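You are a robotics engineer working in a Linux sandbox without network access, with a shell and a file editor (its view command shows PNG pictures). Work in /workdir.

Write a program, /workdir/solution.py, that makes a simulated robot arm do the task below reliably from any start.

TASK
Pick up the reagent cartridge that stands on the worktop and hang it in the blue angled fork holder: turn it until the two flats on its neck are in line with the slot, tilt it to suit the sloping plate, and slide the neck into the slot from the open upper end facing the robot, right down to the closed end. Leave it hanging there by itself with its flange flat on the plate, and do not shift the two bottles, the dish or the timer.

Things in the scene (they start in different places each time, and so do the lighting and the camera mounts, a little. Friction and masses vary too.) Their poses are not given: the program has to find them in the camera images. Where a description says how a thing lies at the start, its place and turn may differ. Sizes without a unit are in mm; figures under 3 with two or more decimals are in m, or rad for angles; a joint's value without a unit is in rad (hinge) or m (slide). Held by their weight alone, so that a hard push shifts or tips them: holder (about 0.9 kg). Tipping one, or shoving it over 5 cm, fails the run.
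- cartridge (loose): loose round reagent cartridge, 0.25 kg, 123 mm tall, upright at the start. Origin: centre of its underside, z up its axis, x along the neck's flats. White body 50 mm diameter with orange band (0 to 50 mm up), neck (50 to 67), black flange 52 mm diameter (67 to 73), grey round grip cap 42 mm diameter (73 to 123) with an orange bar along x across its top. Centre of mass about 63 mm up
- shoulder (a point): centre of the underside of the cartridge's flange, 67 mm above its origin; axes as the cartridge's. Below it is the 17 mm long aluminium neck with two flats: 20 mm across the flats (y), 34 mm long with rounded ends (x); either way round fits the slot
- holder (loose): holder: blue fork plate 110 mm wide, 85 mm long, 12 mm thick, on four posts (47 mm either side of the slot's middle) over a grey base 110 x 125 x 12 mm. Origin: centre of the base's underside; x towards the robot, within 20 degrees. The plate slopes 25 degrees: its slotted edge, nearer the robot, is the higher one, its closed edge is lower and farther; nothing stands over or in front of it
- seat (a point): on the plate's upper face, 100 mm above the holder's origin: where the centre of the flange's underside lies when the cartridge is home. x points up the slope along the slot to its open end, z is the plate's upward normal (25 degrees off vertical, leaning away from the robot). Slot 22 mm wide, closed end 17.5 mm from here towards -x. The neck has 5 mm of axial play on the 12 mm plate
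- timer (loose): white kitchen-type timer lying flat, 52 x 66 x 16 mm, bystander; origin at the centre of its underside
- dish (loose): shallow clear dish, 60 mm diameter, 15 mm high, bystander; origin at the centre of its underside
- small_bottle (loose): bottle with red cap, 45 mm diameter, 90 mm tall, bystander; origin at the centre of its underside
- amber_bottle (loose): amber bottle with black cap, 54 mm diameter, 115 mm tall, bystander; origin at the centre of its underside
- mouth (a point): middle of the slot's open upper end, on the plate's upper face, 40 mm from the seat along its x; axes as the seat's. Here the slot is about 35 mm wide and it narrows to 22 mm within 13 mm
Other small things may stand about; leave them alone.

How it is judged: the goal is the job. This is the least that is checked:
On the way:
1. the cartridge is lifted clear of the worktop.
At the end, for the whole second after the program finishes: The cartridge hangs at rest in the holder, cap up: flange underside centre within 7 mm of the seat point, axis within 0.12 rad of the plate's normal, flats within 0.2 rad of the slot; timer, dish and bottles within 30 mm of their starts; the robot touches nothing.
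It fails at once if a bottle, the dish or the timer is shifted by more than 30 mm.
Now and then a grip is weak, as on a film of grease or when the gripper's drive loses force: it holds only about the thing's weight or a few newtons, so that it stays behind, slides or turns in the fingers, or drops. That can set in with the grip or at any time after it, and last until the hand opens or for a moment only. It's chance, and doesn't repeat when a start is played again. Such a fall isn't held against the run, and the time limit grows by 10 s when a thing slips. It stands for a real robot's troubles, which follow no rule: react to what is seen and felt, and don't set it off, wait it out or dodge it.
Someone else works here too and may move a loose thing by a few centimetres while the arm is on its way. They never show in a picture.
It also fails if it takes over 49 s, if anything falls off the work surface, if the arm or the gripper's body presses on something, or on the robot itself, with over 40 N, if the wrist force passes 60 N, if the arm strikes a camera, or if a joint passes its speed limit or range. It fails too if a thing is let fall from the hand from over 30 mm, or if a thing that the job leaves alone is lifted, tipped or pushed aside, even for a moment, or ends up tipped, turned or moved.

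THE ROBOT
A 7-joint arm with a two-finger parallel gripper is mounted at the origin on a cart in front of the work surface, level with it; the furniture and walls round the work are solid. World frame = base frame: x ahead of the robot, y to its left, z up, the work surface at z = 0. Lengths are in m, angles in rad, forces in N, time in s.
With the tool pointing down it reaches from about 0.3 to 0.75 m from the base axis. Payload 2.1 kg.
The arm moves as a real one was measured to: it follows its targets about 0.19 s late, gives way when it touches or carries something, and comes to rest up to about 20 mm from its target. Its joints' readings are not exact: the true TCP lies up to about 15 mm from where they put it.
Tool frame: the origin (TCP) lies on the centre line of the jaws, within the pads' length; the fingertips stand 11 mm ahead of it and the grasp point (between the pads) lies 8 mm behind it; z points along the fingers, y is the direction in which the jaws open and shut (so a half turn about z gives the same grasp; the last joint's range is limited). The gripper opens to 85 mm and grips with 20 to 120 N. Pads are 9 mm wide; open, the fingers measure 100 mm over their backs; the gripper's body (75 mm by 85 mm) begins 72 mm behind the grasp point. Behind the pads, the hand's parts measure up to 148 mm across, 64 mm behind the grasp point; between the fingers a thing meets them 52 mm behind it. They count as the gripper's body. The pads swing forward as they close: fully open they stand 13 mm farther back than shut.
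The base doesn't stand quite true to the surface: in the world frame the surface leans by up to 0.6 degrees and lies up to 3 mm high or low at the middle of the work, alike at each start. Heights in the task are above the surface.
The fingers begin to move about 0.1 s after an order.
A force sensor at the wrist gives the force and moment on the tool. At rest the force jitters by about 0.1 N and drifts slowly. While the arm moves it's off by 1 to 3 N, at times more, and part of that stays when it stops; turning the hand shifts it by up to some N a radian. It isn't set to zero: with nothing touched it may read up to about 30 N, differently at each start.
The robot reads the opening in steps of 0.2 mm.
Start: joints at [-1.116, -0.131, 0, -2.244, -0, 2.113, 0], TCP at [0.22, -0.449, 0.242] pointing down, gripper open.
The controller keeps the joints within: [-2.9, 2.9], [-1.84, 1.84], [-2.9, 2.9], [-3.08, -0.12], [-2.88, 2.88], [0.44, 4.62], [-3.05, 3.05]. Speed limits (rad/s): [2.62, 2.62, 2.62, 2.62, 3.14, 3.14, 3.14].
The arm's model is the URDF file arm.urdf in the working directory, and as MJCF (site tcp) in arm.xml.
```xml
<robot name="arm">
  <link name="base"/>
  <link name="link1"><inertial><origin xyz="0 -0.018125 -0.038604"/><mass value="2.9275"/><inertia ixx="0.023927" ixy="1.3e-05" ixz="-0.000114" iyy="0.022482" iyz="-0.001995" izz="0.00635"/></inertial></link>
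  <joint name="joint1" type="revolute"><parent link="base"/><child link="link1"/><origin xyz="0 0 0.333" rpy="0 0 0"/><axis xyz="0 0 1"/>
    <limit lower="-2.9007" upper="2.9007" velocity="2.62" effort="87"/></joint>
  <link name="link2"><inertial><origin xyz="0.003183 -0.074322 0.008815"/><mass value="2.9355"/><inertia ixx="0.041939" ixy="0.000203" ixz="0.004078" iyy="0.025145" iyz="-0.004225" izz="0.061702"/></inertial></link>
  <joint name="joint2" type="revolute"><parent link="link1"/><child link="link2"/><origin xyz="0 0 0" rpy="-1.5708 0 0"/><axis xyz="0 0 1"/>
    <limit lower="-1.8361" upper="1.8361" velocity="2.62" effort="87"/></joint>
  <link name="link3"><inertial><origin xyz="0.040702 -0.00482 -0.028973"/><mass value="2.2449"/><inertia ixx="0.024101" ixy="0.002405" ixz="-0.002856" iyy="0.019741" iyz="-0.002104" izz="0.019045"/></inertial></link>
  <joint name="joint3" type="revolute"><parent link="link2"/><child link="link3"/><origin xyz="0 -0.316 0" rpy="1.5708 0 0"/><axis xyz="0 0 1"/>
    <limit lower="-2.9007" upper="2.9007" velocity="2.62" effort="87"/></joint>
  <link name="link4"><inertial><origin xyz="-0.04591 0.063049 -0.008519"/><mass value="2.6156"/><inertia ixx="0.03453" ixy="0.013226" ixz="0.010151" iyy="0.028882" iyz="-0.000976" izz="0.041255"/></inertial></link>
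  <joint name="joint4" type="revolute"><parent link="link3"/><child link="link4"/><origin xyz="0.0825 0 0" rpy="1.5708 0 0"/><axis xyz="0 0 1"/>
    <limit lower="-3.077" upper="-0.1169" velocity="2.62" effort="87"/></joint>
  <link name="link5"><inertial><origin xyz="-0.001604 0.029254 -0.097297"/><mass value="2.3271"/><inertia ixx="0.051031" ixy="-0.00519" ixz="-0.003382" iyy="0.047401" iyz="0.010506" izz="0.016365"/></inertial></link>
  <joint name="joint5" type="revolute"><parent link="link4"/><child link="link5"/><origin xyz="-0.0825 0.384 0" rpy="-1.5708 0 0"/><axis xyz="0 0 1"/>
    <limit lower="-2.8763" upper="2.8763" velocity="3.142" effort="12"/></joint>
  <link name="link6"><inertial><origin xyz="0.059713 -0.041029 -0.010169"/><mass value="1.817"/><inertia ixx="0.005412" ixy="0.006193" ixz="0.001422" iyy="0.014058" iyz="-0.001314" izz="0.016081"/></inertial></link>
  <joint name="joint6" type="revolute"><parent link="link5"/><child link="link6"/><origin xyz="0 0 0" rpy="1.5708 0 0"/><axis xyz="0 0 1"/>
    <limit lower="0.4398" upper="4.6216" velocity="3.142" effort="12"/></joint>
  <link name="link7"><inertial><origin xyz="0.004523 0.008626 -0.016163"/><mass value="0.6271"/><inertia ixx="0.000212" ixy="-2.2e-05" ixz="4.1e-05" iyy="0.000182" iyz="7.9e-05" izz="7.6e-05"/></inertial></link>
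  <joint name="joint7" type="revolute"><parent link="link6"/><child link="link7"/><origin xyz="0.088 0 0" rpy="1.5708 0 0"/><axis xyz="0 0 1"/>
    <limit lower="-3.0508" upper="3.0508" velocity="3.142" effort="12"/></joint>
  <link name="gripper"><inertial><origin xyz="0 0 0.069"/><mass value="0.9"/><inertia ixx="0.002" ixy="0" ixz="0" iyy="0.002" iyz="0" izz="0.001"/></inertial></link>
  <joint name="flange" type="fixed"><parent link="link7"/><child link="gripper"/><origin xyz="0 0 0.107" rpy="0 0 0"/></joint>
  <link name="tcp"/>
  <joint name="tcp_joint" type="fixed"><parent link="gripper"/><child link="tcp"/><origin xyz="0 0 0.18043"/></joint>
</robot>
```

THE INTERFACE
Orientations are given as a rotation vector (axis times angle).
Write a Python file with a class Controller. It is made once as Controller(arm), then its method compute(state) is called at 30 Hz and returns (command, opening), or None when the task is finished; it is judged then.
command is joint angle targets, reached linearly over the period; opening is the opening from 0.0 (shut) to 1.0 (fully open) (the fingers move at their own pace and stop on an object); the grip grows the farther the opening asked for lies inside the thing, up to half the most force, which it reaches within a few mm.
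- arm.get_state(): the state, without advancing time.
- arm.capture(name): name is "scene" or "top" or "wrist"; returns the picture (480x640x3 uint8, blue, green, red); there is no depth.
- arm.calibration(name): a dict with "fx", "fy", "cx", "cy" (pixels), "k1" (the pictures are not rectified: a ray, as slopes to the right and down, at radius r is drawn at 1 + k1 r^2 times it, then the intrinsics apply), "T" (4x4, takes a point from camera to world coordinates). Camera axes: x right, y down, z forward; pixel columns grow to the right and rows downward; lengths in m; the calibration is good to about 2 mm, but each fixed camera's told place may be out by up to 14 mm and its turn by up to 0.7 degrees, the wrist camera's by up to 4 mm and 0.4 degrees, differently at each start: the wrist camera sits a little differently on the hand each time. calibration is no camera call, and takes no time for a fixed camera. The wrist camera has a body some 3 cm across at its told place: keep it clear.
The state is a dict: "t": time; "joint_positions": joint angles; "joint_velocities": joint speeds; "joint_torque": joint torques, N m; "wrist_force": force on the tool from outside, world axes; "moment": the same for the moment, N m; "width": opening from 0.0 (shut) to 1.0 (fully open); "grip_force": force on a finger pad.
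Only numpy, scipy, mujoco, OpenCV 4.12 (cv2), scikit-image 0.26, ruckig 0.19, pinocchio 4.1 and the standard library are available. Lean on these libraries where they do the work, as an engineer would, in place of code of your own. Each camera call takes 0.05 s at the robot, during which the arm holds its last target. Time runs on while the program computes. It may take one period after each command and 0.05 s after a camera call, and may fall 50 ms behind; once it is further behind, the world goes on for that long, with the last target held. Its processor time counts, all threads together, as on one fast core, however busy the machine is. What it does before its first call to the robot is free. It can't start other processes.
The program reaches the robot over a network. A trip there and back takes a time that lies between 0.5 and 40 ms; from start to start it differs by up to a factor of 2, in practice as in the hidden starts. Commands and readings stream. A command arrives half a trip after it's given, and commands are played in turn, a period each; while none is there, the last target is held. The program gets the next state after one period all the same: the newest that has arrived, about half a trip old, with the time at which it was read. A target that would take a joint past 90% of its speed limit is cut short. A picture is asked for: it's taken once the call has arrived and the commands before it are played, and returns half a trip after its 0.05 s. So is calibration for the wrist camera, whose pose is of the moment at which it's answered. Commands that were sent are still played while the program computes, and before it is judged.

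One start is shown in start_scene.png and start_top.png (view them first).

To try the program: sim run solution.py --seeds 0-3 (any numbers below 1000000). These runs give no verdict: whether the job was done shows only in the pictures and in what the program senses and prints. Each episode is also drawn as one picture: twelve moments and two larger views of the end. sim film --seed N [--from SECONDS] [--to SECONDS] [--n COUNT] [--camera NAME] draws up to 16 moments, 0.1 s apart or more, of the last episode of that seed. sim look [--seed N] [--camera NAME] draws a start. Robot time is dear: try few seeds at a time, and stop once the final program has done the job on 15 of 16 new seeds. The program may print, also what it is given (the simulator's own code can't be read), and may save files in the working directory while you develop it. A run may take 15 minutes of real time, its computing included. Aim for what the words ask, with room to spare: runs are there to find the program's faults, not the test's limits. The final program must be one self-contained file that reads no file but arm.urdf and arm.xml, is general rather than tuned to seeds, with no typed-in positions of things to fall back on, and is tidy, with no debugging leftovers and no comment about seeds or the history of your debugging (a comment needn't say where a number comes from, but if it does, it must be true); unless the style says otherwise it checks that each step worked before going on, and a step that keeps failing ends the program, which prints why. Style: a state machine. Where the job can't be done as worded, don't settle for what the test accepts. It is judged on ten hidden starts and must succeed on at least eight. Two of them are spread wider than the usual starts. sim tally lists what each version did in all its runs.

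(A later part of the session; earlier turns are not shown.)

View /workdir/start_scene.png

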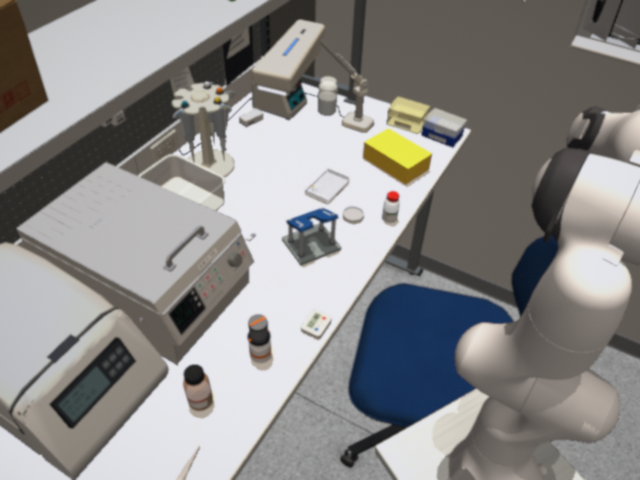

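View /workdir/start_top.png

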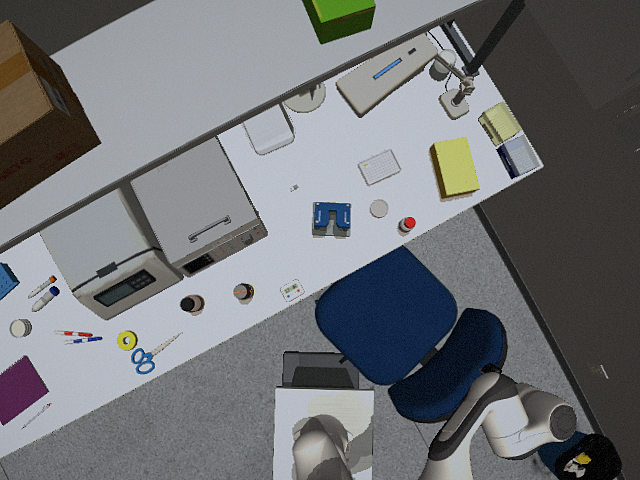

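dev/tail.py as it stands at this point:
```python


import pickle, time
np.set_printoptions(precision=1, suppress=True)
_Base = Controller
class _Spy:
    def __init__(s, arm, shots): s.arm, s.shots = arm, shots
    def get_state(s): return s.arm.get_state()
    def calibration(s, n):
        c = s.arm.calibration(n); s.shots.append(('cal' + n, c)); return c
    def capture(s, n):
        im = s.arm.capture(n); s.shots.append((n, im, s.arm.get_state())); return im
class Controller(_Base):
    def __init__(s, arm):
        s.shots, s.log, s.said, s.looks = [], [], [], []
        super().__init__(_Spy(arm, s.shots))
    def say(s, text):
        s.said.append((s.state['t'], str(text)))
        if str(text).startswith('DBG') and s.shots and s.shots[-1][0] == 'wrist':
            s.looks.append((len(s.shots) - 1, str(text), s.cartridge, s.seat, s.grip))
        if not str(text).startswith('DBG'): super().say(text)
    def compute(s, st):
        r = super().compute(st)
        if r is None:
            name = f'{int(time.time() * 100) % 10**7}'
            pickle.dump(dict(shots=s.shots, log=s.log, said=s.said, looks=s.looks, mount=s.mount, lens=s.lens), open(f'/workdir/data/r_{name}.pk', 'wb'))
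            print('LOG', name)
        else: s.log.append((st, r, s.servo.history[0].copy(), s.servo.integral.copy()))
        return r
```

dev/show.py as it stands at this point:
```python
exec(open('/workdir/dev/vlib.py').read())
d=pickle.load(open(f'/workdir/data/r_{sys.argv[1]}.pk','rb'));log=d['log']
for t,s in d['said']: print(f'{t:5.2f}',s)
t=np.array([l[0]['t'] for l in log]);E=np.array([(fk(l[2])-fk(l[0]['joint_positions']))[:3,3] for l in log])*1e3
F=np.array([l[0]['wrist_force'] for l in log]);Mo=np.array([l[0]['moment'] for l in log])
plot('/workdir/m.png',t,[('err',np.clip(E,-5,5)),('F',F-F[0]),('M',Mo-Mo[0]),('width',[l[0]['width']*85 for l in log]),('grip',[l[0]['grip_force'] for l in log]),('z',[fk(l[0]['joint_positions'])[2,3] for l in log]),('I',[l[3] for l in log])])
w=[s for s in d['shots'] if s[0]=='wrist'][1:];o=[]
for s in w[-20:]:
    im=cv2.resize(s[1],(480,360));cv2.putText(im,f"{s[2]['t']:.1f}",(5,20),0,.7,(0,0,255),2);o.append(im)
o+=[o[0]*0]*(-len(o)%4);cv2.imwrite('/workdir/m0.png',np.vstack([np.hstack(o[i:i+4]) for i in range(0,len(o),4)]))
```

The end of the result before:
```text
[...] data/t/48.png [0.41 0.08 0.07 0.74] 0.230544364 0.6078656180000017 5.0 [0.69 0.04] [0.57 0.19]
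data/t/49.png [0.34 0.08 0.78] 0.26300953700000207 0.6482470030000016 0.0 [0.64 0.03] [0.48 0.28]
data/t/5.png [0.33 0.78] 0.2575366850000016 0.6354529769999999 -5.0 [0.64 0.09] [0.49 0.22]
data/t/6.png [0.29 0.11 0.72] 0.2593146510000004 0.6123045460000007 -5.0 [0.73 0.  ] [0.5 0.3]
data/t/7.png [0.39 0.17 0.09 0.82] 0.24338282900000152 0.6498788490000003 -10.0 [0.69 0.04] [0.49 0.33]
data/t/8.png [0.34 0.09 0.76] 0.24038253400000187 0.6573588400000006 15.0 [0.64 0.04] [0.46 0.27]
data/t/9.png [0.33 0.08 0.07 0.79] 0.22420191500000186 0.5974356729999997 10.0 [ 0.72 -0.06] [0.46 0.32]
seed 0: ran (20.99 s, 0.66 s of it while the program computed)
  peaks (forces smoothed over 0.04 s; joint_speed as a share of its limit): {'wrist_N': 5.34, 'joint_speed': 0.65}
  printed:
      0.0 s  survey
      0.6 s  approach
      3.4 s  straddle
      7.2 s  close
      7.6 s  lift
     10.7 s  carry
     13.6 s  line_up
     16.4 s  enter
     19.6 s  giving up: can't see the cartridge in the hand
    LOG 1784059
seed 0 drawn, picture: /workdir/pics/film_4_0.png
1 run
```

```bash
cd /workdir; python dev/show.py 1784059
```

View /workdir/m.png

View /workdir/m0.png

```text
 0.00 survey
 0.00 DBG mount [ 1.8 -2.1 -2.7] 1.0
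 0.58 approach
 3.36 DBG cart 0.97 170
 3.36 straddle
 5.05 DBG cart 0.97 170
 5.05 DBG off [ 0.3 -2.4 -2. ]
 6.57 DBG cart 0.99 119
 6.57 DBG off [ 0.6 -2.2 -1.2]
 7.24 DBG cart 0.99 115
 7.24 DBG off [-0.6  0.2  0.3]
 7.24 close
 7.64 lift
 8.96 DBG cart 0.99 108
 8.96 DBG grip [ 0.1  0.1 93.2] 0.13
10.68 DBG cart 0.99 108
10.68 DBG grip [ 0.   0.2 93.4] 0.15
10.68 carry
13.58 DBG cart 0.97 108
13.58 DBG grip [ 0.   0.2 93.4] 0.13
13.58 DBG seat 0.83 290 [630.5 -46.7 111.4]
13.58 line_up
15.32 DBG cart 0.97 108
15.32 DBG grip [-0.   0.2 93.4] 0.14
15.32 DBG seat 0.81 241 [630.5 -44.3 110.9]
15.32 DBG rel [82.1  1.6  4.   6.7 -5.8]
16.41 DBG cart 0.90 108
16.41 DBG grip [-0.   0.3 93.6] 0.17
16.41 DBG seat 0.81 213 [630.5 -43.9 110.6]
16.41 DBG rel [63.2  1.1  2.5  6.9  1.9]
16.41 enter
17.98 DBG cart 0.68 108
17.98 DBG grip [ 0.   0.1 93.2] 0.12
17.98 DBG seat 0.87 186 [630.7 -43.6 110.6]
17.98 DBG rel [45.8 -0.8  2.2 15.4 -2.4]
19.60 DBG cart 0.59 106
19.60 giving up: can't see the cartridge in the hand
```

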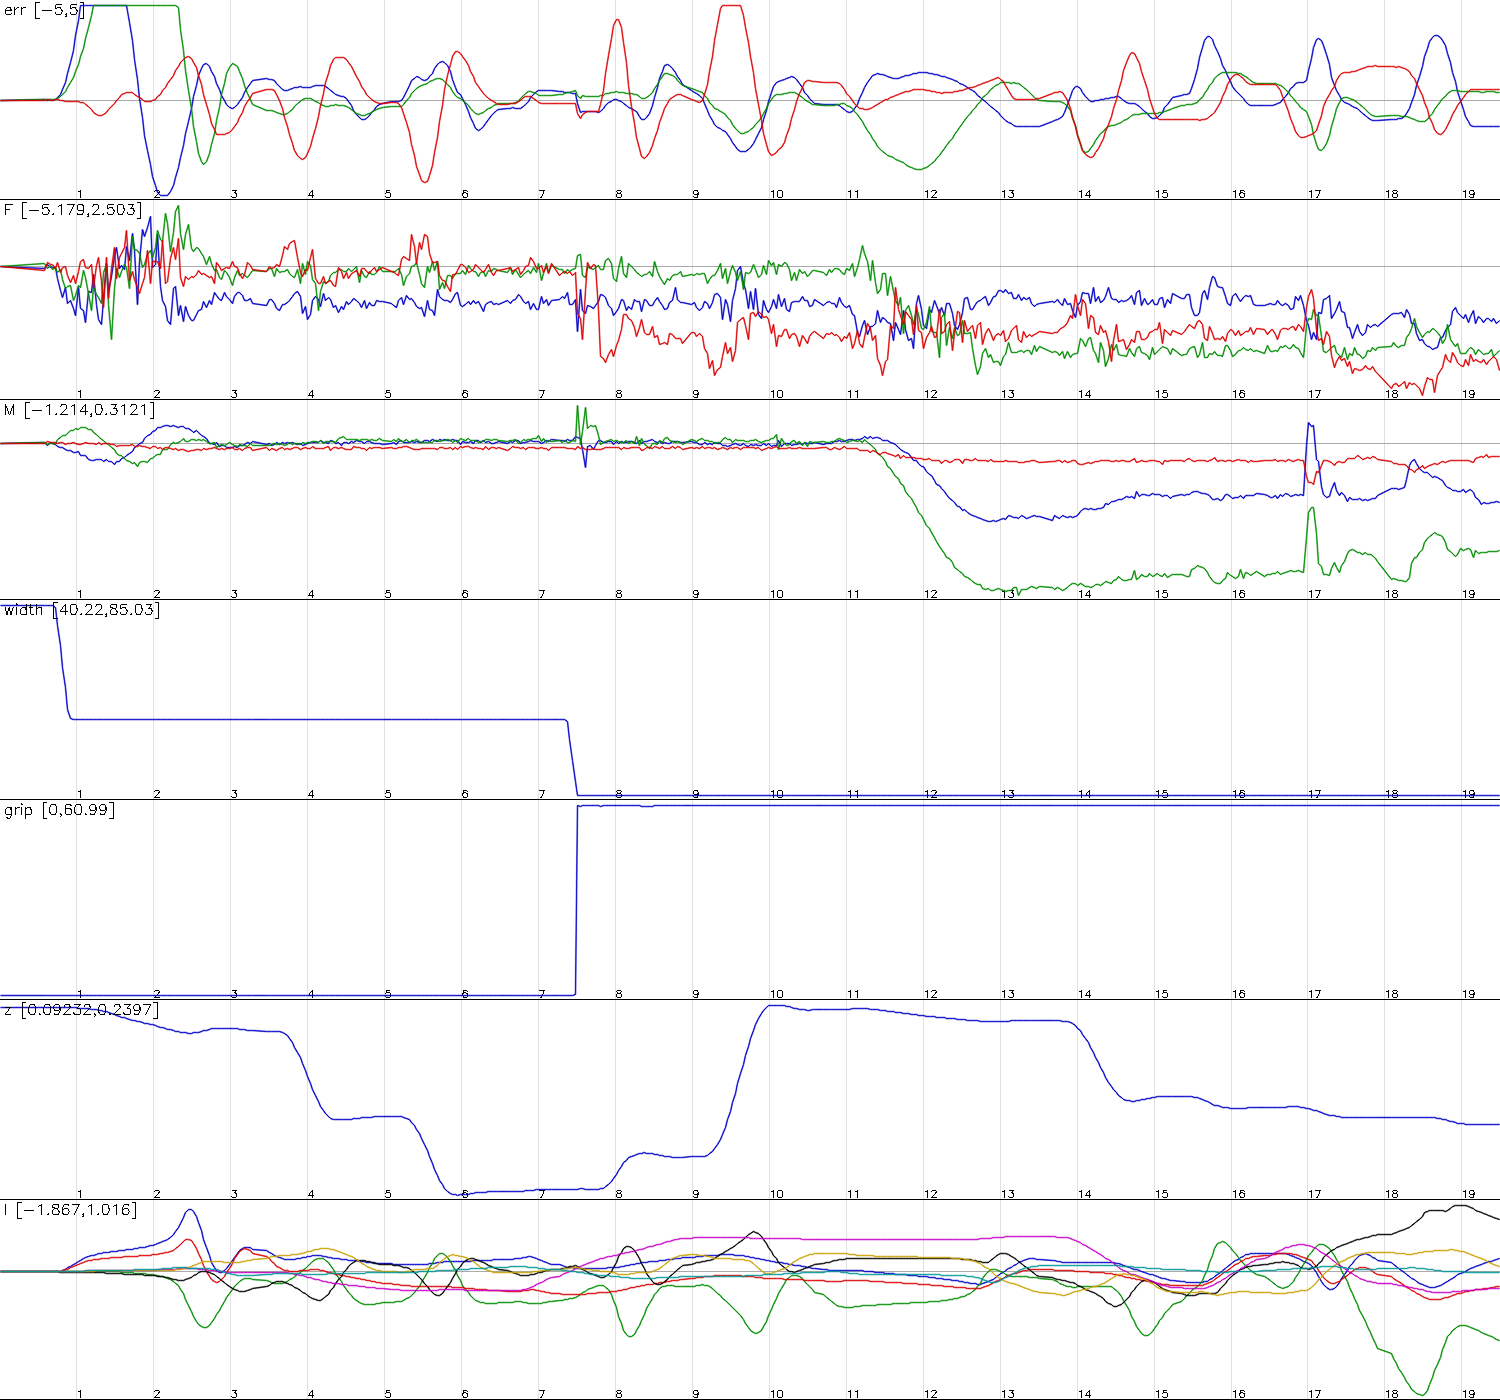

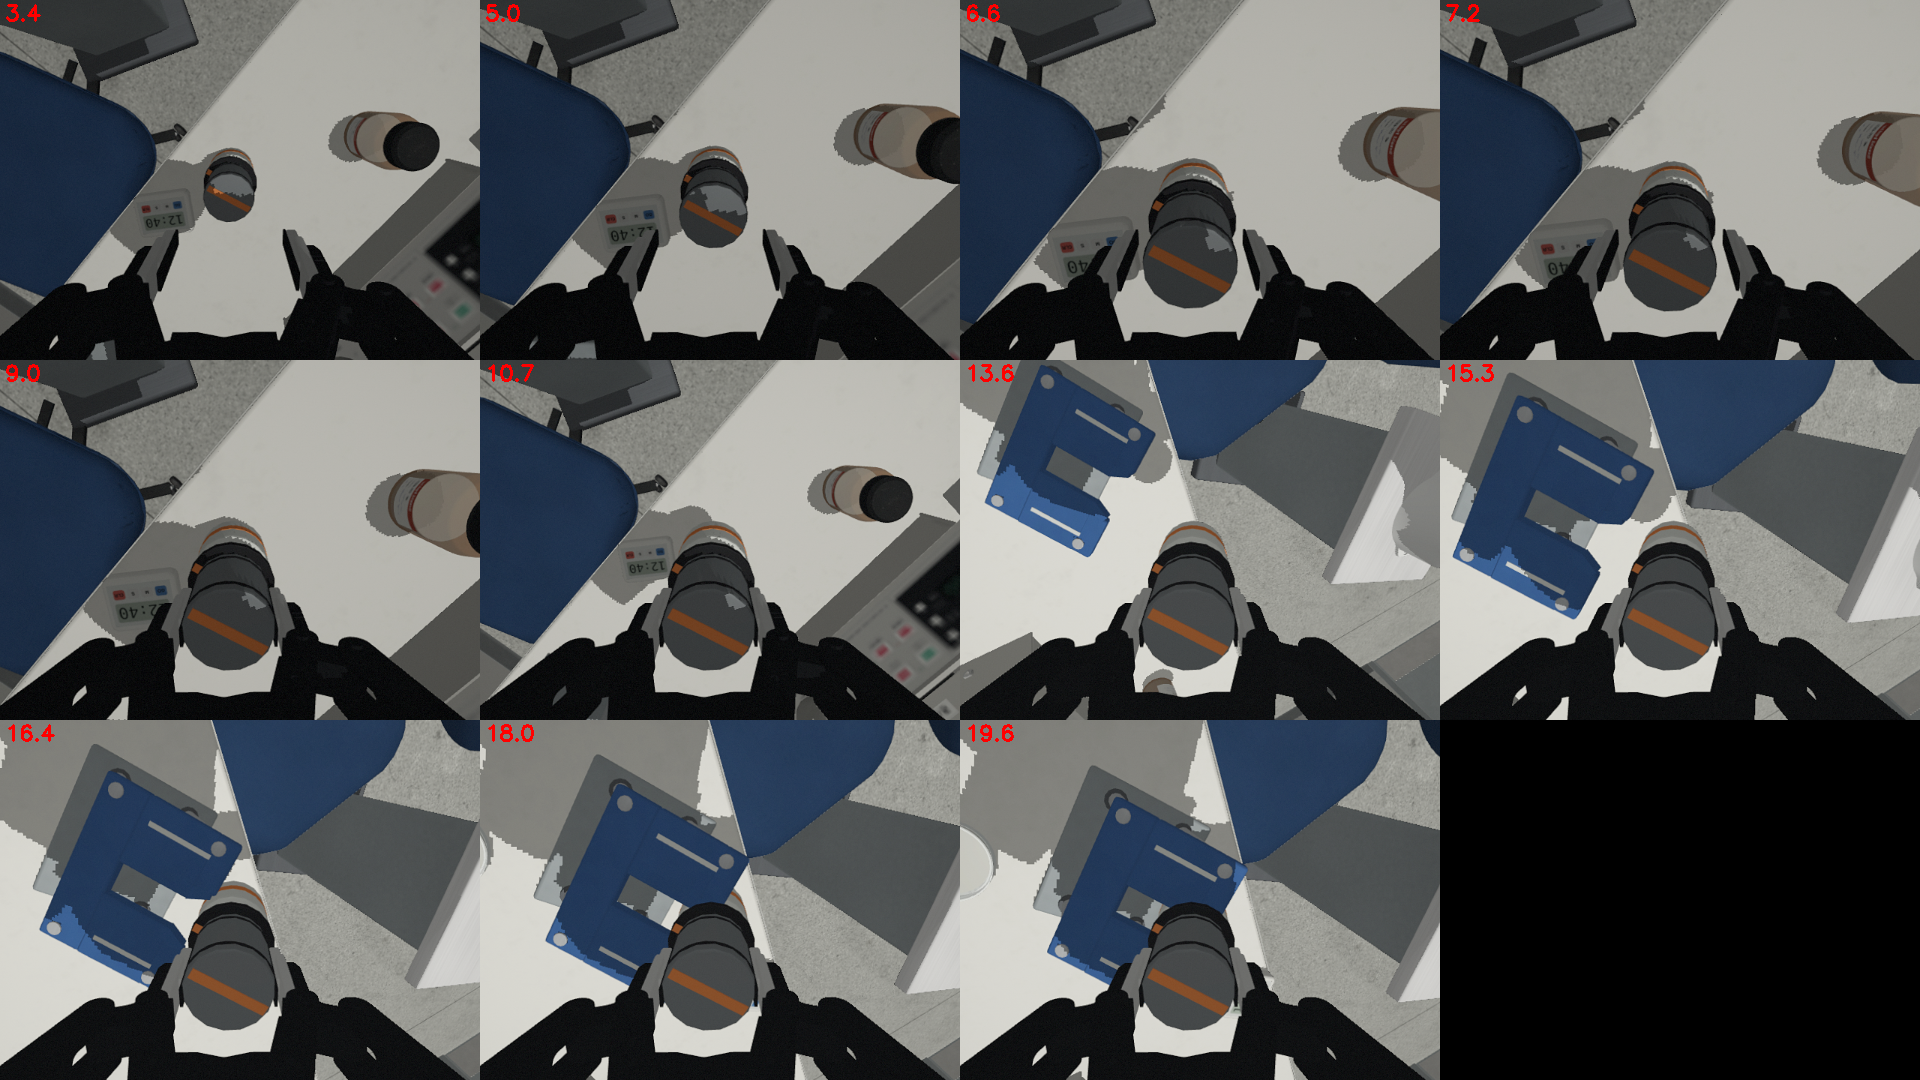

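```bash
cd /workdir; cat >> dev/vlib.py <<'E'
exec(open('/workdir/dev/part_ctl.py').read())
def replay(name):
    "yields (controller stub, view, time, cartridge, seat) for looks that measured the seat"
    d=pickle.load(open(f'/workdir/data/r_{name}.pk','rb'));out={}
    for i,txt,c,s,g in d['looks']:
        if txt.startswith('DBG seat') or txt.startswith('DBG rel'):
            k=Controller(None);k.mount=d['mount'];k.lens=d['lens'];k.state=d['shots'][i][2];k.cartridge=c;k.seat=s;k.grip=g;k.say=lambda t:None
            out[i]=(k,View(d['shots'][i][1],k.lens,k.hand()@k.mount))
    return list(out.values())
E
cat > dev/c4.py <<'E'
exec(open('dev/vlib.py').read())
o=[]
for k,v in replay('1784059'):
    k.find_seat(v);fit_edges(v,plate_edges,k.seat,[.02]*3+[.1]*3,(3,),k.behind_hand_or_cartridge);a=overlay(v,3,320)
    fit_edges(v,cartridge_edges,k.cartridge,[.02]*3+[.1]*3,(3,),k.behind_hand);o.append(np.hstack([a,overlay(v,4,240)]))
cv2.imwrite('m0.png',np.vstack([o[1],o[3]]))
d=pickle.load(open('data/r_1784059.pk','rb'));log=d['log']
q=np.array([l[0]['joint_positions'] for l in log]);r=np.array([l[2] for l in log]);v=np.gradient(r,axis=0);a=np.gradient(v,axis=0)
for j in range(7): print(j,np.linalg.lstsq(np.c_[v[:,j],a[:,j]],(r-q)[:,j],rcond=None)[0])
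t=np.array([l[0]['t'] for l in log]);print(t[:20]*1e3)
E
python dev/c4.py
```

View /workdir/m0.png

```text
0 [ 0.81 -0.81]
1 [ 1.14 -0.7 ]
2 [  6600.88 -52314.25]
3 [ 1.24 -1.61]
4 [ 1.75 -0.86]
5 [1.32 0.14]
6 [ 1.04 -0.92]
[   0.   583.3  616.7  650.   683.3  716.7  750.   783.3  816.7  850.   883.3  916.7  950.   983.3 1016.7 1050.  1083.3 1116.7 1150.  1183.3]
```

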